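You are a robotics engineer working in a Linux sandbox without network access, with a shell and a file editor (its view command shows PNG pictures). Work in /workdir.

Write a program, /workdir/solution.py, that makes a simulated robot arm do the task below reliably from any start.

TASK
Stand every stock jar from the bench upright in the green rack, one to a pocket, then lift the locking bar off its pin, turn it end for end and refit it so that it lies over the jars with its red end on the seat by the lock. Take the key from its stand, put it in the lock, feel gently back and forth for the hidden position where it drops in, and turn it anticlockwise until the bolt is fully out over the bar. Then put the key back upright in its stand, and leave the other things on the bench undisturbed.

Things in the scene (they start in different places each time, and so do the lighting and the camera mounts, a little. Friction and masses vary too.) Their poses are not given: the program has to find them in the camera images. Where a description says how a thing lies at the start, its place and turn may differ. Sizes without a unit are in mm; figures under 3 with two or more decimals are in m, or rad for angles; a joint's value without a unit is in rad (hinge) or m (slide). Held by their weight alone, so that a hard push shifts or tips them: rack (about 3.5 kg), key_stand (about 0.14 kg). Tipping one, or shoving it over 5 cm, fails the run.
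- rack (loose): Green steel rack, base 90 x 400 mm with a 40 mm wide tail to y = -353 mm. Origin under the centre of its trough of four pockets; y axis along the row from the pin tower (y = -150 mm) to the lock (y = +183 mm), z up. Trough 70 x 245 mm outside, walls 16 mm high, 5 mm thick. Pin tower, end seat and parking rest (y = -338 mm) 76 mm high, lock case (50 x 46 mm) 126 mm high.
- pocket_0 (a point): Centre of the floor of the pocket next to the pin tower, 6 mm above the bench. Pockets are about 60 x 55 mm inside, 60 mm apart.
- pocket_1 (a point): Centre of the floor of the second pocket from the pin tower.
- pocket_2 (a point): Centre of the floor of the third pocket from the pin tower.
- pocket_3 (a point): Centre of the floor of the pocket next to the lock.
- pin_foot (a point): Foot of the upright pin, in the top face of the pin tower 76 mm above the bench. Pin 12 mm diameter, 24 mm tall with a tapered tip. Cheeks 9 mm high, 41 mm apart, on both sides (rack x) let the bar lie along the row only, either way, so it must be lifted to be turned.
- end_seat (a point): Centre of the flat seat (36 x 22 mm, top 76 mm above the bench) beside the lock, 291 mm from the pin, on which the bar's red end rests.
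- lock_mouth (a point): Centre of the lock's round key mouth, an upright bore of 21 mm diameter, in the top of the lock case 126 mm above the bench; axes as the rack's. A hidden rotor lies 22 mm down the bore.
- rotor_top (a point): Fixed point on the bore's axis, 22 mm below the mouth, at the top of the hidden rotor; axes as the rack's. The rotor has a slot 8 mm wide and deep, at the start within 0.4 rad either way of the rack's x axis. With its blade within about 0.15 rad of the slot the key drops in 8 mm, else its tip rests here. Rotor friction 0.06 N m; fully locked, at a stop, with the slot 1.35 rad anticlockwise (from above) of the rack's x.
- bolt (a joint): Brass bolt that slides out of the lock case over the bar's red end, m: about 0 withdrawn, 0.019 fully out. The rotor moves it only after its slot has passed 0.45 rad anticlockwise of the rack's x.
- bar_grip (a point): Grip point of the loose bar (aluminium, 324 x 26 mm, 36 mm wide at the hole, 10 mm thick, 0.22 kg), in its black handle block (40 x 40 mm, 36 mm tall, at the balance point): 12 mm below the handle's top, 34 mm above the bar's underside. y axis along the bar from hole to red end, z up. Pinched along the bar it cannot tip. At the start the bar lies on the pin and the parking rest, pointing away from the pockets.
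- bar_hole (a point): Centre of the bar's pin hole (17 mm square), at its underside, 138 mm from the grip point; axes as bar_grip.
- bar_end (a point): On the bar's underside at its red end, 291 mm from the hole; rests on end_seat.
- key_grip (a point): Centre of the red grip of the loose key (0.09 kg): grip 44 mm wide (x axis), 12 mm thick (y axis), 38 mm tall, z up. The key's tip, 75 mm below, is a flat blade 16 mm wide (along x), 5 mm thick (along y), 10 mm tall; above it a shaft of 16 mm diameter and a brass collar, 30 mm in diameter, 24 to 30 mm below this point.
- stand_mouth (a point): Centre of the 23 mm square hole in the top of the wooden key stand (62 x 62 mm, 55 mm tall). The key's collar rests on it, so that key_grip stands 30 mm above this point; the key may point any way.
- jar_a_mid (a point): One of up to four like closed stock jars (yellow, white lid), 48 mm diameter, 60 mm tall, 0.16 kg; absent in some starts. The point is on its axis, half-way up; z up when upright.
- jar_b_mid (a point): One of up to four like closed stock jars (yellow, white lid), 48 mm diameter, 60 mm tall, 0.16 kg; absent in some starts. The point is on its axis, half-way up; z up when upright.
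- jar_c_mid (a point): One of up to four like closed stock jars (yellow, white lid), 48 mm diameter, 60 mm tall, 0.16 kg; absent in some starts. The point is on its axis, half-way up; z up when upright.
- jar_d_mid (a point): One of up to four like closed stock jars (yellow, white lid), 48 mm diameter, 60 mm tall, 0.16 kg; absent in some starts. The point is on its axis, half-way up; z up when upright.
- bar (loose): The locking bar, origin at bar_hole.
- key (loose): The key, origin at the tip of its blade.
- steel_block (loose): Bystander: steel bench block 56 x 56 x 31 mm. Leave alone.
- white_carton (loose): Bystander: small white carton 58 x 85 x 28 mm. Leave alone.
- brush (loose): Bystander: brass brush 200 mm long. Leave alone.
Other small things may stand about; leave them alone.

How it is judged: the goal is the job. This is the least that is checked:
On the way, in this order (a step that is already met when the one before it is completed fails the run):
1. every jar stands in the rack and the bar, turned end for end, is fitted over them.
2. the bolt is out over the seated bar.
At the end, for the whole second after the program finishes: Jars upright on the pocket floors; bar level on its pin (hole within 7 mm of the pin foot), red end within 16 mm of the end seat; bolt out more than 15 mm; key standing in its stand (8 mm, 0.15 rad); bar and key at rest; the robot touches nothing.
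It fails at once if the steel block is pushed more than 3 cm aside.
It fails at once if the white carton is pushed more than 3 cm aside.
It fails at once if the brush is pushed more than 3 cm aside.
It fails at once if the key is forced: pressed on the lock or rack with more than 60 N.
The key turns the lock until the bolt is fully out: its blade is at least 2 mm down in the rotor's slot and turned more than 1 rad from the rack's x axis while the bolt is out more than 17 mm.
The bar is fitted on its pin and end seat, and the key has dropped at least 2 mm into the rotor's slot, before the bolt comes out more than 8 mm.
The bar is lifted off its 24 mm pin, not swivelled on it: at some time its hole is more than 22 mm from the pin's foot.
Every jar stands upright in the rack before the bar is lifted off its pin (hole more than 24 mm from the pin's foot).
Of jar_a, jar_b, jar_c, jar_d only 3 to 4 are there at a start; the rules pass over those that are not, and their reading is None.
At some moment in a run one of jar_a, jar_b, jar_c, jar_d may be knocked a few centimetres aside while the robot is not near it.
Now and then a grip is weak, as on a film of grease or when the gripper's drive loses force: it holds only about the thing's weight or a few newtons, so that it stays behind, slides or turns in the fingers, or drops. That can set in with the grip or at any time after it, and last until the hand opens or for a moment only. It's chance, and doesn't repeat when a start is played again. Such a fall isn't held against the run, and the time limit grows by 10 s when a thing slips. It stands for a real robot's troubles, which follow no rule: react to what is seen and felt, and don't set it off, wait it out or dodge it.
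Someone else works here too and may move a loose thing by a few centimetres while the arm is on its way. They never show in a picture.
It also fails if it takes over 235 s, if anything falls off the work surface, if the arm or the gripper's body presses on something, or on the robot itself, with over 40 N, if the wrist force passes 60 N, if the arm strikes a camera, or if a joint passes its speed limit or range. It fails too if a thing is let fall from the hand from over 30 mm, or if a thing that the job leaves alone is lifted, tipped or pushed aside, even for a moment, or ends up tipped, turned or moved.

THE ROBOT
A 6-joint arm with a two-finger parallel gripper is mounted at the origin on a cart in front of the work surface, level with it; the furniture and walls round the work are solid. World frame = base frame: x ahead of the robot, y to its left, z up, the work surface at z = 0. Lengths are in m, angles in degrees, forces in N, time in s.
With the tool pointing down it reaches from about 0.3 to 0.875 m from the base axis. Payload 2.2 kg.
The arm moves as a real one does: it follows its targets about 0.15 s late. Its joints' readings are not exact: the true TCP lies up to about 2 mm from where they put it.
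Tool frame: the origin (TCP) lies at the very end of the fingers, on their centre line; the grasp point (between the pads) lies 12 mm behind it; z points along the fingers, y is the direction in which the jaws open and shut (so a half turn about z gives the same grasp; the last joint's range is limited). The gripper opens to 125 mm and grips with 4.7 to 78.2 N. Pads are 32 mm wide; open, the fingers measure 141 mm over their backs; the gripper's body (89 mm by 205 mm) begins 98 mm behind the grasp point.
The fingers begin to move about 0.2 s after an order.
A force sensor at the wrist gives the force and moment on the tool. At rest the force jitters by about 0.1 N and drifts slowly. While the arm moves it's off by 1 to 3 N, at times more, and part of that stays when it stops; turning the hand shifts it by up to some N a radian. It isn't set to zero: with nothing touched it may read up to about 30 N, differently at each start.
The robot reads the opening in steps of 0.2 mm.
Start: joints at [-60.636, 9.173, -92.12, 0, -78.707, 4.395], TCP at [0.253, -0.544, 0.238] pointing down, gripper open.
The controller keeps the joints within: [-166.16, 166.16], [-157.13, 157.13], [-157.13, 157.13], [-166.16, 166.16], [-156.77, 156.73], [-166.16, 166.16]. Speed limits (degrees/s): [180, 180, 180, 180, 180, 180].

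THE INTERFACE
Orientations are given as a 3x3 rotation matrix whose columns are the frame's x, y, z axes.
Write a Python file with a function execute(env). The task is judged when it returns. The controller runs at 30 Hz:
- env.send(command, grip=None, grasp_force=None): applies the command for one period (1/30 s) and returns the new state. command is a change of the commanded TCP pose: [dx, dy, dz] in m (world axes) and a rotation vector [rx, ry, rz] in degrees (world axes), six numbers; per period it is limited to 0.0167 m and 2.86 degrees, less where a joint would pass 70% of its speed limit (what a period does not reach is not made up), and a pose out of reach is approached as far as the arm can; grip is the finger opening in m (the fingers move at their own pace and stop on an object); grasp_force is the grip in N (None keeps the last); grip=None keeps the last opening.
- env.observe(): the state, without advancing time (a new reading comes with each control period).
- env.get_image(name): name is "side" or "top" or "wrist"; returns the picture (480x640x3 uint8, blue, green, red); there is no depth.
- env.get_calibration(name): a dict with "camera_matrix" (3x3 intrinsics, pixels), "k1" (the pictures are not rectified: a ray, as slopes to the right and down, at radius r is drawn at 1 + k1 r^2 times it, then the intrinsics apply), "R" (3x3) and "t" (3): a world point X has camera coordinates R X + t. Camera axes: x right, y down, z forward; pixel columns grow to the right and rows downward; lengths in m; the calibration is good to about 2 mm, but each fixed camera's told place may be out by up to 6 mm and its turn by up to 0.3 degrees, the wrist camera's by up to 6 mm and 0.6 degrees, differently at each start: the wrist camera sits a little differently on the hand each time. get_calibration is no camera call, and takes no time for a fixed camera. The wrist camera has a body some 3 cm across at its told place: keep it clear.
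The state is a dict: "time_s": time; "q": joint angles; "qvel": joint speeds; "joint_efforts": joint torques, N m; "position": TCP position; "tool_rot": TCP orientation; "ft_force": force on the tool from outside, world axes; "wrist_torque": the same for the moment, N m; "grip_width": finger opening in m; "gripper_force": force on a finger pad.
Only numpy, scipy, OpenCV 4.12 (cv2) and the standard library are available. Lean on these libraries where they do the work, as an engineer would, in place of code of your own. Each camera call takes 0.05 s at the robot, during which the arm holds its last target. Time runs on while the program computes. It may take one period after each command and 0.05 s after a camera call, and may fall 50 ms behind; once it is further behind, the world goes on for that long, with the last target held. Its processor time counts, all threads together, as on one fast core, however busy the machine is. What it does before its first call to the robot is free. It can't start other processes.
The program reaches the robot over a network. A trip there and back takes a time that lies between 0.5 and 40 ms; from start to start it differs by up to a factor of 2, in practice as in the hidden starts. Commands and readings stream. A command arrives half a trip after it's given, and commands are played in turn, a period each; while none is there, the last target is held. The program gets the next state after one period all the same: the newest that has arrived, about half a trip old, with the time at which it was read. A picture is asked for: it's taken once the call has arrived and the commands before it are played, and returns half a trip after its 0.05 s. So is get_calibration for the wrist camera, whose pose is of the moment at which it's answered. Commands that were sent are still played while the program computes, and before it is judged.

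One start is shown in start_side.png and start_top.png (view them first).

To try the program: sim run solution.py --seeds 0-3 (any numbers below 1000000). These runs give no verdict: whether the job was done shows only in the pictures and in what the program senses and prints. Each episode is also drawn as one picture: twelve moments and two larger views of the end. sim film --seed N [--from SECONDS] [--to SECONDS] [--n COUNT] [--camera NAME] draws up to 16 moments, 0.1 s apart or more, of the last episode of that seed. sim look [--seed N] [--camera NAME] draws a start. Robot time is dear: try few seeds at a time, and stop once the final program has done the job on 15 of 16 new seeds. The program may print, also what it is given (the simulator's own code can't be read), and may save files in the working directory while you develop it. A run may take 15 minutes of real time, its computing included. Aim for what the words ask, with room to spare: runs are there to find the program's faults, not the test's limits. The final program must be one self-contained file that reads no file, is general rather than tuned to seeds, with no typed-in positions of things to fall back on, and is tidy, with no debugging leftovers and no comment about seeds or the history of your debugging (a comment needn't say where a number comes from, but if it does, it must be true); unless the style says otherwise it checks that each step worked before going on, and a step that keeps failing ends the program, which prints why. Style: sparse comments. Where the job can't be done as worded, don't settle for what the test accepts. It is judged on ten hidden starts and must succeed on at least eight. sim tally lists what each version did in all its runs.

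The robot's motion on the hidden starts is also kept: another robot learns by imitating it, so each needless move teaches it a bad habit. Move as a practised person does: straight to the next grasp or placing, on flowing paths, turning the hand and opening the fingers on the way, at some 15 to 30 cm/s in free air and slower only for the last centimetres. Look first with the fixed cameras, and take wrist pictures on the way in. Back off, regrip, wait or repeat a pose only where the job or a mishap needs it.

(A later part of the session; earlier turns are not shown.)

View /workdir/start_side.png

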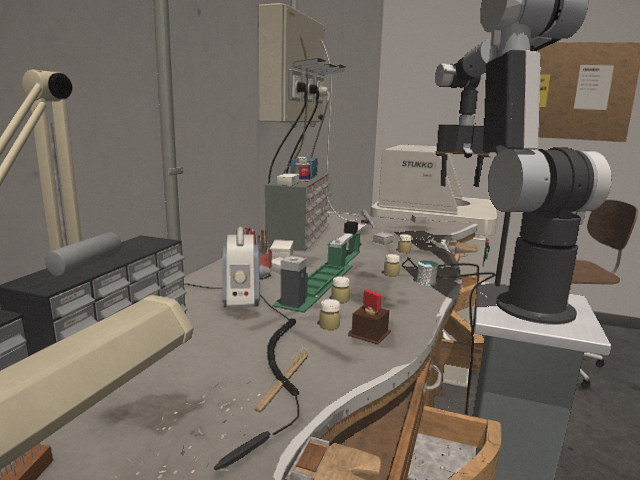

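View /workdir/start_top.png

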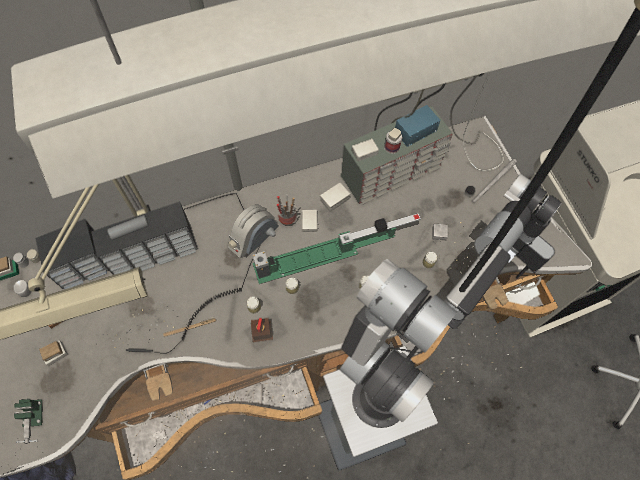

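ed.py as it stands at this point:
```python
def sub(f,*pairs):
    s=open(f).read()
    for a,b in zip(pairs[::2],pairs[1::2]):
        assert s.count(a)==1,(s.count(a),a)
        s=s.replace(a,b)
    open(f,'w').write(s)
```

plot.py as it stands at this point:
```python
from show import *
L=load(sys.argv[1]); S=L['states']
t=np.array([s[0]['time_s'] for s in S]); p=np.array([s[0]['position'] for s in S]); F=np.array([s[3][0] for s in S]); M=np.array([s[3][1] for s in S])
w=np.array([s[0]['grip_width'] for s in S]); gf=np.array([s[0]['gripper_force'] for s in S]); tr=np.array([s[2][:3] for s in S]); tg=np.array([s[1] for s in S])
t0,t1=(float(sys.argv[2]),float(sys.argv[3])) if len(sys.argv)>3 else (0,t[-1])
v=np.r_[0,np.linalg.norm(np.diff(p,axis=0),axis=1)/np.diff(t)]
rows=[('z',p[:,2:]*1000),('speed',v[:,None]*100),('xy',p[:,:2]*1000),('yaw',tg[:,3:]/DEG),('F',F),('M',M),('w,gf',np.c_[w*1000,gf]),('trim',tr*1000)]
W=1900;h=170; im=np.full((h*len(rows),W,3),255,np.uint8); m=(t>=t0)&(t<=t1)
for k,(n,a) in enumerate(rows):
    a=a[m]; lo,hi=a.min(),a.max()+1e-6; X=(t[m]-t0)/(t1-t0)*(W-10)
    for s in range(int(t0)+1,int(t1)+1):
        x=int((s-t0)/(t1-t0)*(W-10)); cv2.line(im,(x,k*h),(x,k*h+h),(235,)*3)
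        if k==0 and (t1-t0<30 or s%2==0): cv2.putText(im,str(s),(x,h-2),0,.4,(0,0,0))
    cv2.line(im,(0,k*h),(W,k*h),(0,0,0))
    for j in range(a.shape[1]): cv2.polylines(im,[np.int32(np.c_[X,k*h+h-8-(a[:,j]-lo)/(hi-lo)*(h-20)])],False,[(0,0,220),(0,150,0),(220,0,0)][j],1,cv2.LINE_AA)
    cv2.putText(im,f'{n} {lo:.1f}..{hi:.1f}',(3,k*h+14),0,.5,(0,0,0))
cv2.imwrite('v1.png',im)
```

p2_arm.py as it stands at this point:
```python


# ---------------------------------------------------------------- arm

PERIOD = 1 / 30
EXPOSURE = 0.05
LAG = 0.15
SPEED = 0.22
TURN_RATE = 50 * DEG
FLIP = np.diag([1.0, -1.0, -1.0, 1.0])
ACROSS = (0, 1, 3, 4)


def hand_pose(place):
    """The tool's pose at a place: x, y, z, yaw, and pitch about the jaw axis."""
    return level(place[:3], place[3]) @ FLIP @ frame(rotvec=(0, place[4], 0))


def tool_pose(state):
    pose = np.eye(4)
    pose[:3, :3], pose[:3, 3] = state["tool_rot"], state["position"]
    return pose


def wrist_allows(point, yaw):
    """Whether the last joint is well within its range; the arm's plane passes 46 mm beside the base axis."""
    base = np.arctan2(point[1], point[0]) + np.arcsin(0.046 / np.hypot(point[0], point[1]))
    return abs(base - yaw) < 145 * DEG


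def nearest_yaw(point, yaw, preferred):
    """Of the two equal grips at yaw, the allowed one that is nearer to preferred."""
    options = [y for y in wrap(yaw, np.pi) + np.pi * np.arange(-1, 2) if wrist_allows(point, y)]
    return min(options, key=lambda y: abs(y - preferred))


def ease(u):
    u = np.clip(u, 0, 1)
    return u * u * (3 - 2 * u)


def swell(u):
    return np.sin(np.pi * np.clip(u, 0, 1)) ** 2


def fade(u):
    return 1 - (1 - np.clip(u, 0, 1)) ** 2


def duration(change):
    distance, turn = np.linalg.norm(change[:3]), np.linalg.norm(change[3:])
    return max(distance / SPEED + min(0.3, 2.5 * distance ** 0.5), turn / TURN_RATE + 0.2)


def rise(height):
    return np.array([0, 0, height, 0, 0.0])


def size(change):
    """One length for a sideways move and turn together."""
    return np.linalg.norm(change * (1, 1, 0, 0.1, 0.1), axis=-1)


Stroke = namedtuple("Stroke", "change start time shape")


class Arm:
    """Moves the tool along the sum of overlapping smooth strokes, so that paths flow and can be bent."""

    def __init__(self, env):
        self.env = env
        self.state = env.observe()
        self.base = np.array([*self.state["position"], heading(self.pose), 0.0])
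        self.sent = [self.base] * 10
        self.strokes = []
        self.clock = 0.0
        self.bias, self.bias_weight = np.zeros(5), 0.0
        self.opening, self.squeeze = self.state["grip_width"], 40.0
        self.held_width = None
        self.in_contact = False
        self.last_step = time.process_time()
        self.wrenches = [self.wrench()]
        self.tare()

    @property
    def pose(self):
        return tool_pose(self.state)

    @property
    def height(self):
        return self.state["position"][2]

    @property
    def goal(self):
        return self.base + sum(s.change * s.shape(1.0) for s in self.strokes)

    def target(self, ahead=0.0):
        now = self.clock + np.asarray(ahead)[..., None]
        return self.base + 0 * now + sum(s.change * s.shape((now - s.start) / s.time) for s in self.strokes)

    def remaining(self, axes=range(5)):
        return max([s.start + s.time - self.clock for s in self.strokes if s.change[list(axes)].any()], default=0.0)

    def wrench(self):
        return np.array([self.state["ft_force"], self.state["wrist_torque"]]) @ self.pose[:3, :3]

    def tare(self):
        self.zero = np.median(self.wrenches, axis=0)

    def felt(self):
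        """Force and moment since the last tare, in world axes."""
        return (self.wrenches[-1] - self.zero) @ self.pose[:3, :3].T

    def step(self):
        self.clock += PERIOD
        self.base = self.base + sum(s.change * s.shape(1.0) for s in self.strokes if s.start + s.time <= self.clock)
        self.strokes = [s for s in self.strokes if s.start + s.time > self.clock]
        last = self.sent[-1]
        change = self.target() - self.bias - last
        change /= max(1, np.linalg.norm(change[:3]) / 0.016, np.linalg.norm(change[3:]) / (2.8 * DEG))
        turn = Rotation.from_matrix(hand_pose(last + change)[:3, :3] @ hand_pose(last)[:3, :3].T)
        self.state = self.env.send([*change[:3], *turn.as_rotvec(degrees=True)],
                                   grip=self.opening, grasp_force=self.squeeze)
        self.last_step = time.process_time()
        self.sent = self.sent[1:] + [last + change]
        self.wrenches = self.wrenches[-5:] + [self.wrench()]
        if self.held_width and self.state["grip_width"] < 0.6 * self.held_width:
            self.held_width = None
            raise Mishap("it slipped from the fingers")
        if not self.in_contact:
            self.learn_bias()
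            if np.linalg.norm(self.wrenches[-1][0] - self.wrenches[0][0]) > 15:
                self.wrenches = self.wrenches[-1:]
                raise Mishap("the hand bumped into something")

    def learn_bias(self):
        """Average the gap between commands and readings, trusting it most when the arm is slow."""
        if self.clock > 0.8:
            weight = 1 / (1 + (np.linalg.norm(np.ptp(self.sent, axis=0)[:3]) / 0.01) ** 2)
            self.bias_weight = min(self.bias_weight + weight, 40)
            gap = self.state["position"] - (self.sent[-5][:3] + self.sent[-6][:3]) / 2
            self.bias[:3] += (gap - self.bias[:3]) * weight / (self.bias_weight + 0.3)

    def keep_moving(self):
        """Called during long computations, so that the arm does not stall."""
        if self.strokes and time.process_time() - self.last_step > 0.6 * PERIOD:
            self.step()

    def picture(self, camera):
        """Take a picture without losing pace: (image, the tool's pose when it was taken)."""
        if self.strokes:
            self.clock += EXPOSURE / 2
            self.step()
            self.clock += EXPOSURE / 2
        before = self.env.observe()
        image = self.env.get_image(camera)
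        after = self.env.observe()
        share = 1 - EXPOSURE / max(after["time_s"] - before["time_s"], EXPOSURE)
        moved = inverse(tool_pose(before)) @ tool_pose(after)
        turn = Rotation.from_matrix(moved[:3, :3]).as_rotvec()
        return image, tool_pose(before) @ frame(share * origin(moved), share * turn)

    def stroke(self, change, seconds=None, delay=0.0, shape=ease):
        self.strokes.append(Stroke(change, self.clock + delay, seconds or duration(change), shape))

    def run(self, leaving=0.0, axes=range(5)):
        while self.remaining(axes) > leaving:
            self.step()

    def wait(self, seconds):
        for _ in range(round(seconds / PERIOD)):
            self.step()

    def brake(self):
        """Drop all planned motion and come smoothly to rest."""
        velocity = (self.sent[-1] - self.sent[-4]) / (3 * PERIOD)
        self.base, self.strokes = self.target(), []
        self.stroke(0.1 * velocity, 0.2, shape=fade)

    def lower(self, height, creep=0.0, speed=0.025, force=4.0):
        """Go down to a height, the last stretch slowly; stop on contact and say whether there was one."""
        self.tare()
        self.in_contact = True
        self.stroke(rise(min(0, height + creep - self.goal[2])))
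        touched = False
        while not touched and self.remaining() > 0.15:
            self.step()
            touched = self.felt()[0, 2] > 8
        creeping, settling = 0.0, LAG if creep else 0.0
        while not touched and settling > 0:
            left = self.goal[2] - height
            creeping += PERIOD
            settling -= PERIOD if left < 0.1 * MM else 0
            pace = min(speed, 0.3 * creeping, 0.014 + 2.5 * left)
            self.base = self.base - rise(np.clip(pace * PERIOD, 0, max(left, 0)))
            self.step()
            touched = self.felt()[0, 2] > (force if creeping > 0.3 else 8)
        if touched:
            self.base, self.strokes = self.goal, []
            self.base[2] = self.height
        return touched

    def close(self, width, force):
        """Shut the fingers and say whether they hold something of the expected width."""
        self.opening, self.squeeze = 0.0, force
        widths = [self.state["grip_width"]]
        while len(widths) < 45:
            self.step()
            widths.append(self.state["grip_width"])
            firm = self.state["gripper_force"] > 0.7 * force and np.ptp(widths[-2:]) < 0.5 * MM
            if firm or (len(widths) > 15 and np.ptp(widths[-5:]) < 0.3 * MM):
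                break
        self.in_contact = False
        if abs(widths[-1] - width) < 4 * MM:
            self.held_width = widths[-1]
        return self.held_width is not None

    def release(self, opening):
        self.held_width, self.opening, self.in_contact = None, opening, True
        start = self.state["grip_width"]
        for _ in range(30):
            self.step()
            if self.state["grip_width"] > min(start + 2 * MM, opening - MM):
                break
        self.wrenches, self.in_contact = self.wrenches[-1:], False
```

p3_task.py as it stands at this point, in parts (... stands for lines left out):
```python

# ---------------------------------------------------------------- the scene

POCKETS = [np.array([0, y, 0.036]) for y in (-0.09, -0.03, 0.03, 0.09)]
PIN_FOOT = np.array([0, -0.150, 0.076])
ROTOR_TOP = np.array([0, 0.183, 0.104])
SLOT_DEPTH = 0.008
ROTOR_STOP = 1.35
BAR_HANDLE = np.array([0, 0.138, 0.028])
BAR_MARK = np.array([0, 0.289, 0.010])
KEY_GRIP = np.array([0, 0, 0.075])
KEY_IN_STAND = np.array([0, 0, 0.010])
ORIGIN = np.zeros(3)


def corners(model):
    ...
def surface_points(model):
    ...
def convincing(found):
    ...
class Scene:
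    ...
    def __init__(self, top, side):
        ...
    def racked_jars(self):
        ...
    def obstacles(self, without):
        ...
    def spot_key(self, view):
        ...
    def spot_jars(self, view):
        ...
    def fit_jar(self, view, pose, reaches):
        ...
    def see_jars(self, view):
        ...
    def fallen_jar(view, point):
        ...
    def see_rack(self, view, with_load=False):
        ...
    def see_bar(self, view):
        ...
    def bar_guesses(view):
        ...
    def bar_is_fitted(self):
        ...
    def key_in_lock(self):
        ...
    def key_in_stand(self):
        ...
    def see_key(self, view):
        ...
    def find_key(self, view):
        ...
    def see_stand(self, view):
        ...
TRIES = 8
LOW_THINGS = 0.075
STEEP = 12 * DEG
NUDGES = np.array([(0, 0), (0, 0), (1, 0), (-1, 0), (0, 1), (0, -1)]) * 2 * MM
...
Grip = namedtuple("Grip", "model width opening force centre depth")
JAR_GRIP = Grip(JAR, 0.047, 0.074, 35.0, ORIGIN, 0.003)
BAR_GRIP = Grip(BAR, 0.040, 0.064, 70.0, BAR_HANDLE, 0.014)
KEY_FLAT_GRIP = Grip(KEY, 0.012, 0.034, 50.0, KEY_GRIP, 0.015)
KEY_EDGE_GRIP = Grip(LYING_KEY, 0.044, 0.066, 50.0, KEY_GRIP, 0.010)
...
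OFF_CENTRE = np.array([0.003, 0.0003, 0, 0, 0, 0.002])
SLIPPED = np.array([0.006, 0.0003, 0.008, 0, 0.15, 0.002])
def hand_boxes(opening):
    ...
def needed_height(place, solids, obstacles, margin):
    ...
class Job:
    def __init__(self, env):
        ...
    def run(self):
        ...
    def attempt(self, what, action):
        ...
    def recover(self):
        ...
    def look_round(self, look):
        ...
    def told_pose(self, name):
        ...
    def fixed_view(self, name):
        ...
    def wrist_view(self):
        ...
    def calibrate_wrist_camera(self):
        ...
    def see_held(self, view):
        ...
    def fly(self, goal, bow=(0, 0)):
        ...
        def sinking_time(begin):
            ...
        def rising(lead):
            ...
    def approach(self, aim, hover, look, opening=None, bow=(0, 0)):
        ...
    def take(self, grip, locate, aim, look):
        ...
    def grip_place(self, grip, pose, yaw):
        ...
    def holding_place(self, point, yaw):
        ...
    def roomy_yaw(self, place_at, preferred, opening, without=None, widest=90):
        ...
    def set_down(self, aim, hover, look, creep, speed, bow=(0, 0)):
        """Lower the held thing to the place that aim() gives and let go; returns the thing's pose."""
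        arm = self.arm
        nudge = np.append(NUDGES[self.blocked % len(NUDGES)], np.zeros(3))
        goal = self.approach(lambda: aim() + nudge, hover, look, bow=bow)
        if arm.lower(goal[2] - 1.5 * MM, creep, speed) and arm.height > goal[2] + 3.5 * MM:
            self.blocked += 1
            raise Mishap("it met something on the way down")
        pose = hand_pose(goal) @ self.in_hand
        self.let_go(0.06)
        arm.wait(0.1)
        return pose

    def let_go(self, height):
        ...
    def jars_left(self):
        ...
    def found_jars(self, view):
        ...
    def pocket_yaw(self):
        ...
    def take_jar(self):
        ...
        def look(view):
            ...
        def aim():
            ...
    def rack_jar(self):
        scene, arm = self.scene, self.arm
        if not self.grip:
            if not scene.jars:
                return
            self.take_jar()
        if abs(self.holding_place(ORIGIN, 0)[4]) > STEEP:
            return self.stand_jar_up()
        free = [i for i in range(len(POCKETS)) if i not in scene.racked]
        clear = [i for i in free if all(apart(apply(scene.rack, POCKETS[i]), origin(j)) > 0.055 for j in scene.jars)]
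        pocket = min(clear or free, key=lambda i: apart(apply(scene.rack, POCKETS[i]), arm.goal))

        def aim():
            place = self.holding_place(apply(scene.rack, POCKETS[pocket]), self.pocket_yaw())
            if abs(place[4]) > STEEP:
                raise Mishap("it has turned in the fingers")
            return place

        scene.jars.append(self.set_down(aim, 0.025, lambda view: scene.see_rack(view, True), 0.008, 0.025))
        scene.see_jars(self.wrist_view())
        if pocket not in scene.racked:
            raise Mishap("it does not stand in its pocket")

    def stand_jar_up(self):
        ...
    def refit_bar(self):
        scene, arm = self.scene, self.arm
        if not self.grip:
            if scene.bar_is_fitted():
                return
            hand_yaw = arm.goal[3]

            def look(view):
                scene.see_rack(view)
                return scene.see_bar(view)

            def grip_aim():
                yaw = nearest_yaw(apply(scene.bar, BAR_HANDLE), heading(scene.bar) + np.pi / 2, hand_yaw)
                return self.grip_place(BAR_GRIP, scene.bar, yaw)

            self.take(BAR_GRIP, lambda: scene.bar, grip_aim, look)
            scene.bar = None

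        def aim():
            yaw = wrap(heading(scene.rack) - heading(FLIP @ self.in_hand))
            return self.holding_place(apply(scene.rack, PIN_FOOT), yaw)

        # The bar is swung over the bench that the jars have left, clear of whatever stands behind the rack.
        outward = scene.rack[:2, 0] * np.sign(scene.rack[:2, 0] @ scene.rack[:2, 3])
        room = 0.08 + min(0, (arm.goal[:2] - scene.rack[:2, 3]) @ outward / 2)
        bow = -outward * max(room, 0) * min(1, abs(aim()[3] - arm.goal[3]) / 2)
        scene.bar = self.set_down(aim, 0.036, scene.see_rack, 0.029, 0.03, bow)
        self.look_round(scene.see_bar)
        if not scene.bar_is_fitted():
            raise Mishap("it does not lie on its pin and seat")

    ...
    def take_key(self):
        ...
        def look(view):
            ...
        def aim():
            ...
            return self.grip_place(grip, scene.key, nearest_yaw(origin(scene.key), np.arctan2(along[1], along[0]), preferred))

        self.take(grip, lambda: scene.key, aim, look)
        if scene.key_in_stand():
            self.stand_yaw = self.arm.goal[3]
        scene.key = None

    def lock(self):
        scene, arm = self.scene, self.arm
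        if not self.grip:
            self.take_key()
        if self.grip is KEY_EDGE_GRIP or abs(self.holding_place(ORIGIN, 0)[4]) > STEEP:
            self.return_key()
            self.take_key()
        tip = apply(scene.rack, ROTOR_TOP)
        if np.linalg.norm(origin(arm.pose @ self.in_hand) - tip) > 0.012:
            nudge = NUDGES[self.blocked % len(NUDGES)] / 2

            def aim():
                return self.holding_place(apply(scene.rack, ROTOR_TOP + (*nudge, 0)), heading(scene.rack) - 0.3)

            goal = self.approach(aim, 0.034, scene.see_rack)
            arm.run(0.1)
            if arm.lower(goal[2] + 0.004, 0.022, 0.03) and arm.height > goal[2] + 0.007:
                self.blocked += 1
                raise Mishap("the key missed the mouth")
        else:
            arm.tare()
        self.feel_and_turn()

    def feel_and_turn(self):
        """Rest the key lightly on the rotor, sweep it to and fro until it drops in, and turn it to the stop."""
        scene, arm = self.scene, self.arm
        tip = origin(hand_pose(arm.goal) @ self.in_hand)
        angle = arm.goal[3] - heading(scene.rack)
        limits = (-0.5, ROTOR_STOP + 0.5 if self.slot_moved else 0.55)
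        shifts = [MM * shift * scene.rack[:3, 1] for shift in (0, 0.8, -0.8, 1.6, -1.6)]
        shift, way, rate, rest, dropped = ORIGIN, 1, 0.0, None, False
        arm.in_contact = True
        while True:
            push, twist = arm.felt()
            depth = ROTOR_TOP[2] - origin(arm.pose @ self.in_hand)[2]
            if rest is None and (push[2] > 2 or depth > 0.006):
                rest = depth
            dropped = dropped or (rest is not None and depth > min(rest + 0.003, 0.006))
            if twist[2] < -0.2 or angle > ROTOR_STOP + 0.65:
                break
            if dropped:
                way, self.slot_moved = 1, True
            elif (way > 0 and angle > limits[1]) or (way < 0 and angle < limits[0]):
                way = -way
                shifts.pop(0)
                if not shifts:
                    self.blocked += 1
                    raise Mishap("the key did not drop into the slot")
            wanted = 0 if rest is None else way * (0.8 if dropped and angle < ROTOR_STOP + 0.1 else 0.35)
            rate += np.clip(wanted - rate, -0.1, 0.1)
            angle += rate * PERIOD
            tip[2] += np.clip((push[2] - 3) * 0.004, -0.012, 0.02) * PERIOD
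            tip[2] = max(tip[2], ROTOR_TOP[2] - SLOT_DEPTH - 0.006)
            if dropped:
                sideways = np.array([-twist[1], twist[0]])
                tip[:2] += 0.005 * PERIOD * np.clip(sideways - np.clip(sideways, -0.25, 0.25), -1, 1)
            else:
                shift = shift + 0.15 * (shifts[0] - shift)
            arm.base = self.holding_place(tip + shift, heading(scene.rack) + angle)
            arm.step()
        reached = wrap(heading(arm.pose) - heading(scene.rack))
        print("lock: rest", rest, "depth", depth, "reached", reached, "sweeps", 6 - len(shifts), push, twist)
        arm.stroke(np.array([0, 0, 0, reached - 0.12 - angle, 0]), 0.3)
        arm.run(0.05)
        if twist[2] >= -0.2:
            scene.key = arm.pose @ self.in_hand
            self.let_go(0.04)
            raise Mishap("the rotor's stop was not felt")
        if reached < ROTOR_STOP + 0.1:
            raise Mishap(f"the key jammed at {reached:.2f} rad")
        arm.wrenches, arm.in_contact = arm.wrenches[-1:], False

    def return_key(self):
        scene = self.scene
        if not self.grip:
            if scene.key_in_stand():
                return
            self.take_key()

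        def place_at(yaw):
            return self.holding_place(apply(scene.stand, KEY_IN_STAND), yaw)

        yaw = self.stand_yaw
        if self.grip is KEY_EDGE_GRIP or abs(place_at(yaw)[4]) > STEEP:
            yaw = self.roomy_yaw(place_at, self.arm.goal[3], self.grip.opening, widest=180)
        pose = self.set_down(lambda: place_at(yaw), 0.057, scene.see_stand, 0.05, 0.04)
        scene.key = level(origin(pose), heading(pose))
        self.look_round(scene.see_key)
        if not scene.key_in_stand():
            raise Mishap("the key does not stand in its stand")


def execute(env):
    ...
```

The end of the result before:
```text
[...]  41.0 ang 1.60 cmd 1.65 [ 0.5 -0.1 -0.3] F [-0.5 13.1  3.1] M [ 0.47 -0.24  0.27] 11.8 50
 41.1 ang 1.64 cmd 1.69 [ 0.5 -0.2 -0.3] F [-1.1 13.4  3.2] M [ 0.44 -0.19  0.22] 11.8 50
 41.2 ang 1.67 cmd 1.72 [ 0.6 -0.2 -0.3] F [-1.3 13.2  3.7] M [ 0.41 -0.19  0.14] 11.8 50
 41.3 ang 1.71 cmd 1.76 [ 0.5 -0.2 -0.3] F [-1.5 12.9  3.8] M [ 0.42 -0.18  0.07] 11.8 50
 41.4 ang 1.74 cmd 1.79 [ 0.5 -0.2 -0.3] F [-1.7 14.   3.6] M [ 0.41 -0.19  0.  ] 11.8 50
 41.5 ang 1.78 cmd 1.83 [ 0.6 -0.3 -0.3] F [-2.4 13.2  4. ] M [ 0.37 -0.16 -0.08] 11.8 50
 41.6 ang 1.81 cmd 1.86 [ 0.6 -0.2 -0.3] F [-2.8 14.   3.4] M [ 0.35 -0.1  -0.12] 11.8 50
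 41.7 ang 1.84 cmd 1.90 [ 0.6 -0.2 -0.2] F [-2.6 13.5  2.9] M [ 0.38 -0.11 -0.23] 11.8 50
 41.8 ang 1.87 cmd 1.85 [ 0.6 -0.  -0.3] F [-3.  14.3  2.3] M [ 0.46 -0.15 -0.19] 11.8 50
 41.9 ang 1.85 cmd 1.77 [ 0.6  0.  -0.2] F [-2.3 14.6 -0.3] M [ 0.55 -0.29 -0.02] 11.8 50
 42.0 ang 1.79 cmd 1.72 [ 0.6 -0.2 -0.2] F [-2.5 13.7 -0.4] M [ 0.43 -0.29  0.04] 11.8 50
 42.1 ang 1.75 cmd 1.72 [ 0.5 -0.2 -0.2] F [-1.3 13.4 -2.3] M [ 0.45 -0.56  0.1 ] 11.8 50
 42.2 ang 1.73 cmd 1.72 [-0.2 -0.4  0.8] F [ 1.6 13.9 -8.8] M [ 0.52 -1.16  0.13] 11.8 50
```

```bash
cd /workdir; python3 - <<'E'
from ed import sub
s=open('p2_arm.py').read()
a=s.index('    def lower('); b=s.index('    def close(')
s=s[:a]+'''    def lower(self, height, creep=0.0, speed=0.025, beyond=0.0, force=4.0):
        """Go down to a height, slowly over the last stretch and on beyond it; stop on contact and say so."""
        self.tare()
        self.in_contact = True
        self.stroke(rise(min(0, height + creep - self.goal[2])))
        touched = False
        while not touched and self.remaining() > 0.15:
            self.step()
            touched = self.felt()[0, 2] > FIRM_TOUCH
        creeping, settling = 0.0, LAG if creep else 0.0
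        while not touched and settling > 0:
            left = self.goal[2] - height
            creeping += PERIOD
            settling -= PERIOD if left + beyond < 0.1 * MM else 0
            pace = min(speed, 0.3 * creeping, 0.014 + 2.5 * max(left, 0))
            self.base = self.base - rise(np.clip(left + beyond, 0, pace * PERIOD))
            self.step()
            touched = self.felt()[0, 2] > (force if creeping > 0.3 else FIRM_TOUCH)
        if touched:
            self.base, self.strokes = self.goal, []
            self.base[2] = self.height
        return touched

'''+s[b:]
s=s.replace("FLIP =","FIRM_TOUCH = 8.0\nFLIP =")
open('p2_arm.py','w').write(s)
s=open('p3_task.py').read()
a=s.index('    def lock('); b=s.index('    def return_key(')
s=s[:a]+'''    def lock(self):
        scene, arm = self.scene, self.arm
        left_in_lock = not self.grip and scene.key_in_lock()
        if not self.grip:
            self.take_key()
        if self.grip is KEY_EDGE_GRIP or abs(self.holding_place(ORIGIN, 0)[4]) > STEEP:
            self.return_key()
            self.take_key()
        elif left_in_lock:
            arm.wait(0.2)
            arm.tare()
            return self.feel_and_turn()
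        nudge = NUDGES[self.blocked % len(NUDGES)] / 2

        def aim():
            return self.holding_place(apply(scene.rack, ROTOR_TOP + (*nudge, 0)), heading(scene.rack) - 0.3)

        goal = self.approach(aim, 0.034, scene.see_rack)
        if arm.lower(goal[2], 0.026, 0.035, SLOT_DEPTH + MM, 3.0) and arm.height > goal[2] + 5 * MM:
            self.blocked += 1
            raise Mishap("the key did not go down the bore")
        self.feel_and_turn()

    def feel_and_turn(self):
        """Rest the key lightly on the rotor, sweep it to and fro until it drops in, and turn it to the stop."""
        scene, arm = self.scene, self.arm

        def depth():
            return ROTOR_TOP[2] - origin(arm.pose @ self.in_hand)[2]

        tip = origin(hand_pose(arm.goal) @ self.in_hand)
        angle = arm.goal[3] - heading(scene.rack)
        drop_depth = np.clip(depth() + 3.5 * MM, 3.5 * MM, 6 * MM)
        limits = (-0.5, KEY_STOP if self.slot_moved else 0.55)
        shifts = [MM * shift * scene.rack[:3, 1] for shift in (0, 0.8, -0.8, 1.6, -1.6)]
        shift, way, rate, dropped, stopped, torques = ORIGIN, 1, 0.0, False, False, []
        arm.in_contact = True
        while not stopped and angle < KEY_STOP + 0.35:
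            push, twist = arm.felt()
            reached = wrap(heading(arm.pose) - heading(scene.rack))
            # The torque reading drifts as the hand turns, so the stop is known by a sudden rise.
            torques = [(a, t) for a, t in torques if abs(reached - a) < 0.15] + [(reached, -twist[2])]
            stopped = way > 0 and -twist[2] > torques[0][1] + 0.2
            dropped = dropped or depth() > drop_depth
            if dropped:
                way, self.slot_moved = 1, True
            elif (way > 0 and angle > limits[1]) or (way < 0 and angle < limits[0]):
                way = -way
                shifts.pop(0)
                if not shifts:
                    self.blocked += 1
                    raise Mishap("the key did not drop into the slot")
            else:
                shift = shift + 0.15 * (shifts[0] - shift)
            rate += np.clip(way * (0.8 if dropped and angle < KEY_STOP - 0.1 else 0.35) - rate, -0.1, 0.1)
            angle += rate * PERIOD
            lift = np.clip((push[2] - 3) * 0.004, -0.012, 0.02)
            tip[2] = max(tip[2] + lift * PERIOD, ROTOR_TOP[2] - SLOT_DEPTH - 6 * MM)
            arm.base = self.holding_place(tip + shift, heading(scene.rack) + angle)
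            arm.step()
        print("lock: drop_depth", drop_depth, "depth", depth(), "reached", reached, "sweeps", 6 - len(shifts))
        arm.stroke(np.array([0, 0, 0, reached - 0.17 - angle, 0]), 0.3)
        arm.run(0.05)
        if not stopped:
            scene.key = arm.pose @ self.in_hand
            self.let_go(0.04)
            raise Mishap("the rotor's stop was not felt")
        if reached < KEY_STOP - 0.05:
            raise Mishap(f"the key jammed at {reached:.2f} rad")
        arm.wrenches, arm.in_contact = arm.wrenches[-1:], False

'''+s[b:]
open('p3_task.py','w').write(s)
sub('p3_task.py','ROTOR_STOP = 1.35\n',"KEY_STOP = 1.35 + 0.25  # the rotor's stop plus the blade's play in the slot\n",
'arm.lower(goal[2] - 1.5 * MM, creep, speed)','arm.lower(goal[2], creep, speed, 1.5 * MM)',
'0.025, lambda view: scene.see_rack(view, True), 0.008','0.025, lambda view: scene.see_rack(view, True), 0.007',
'0.036, scene.see_rack, 0.029','0.036, scene.see_rack, 0.027',
'0.057, scene.see_stand, 0.05, 0.04','0.057, scene.see_stand, 0.048, 0.045')
E
python3 plot.py 0.2450 0 20; cp v1.png v2.png; python3 plot.py 0.2204 0 20
```

View /workdir/v2.png

View /workdir/v1.png

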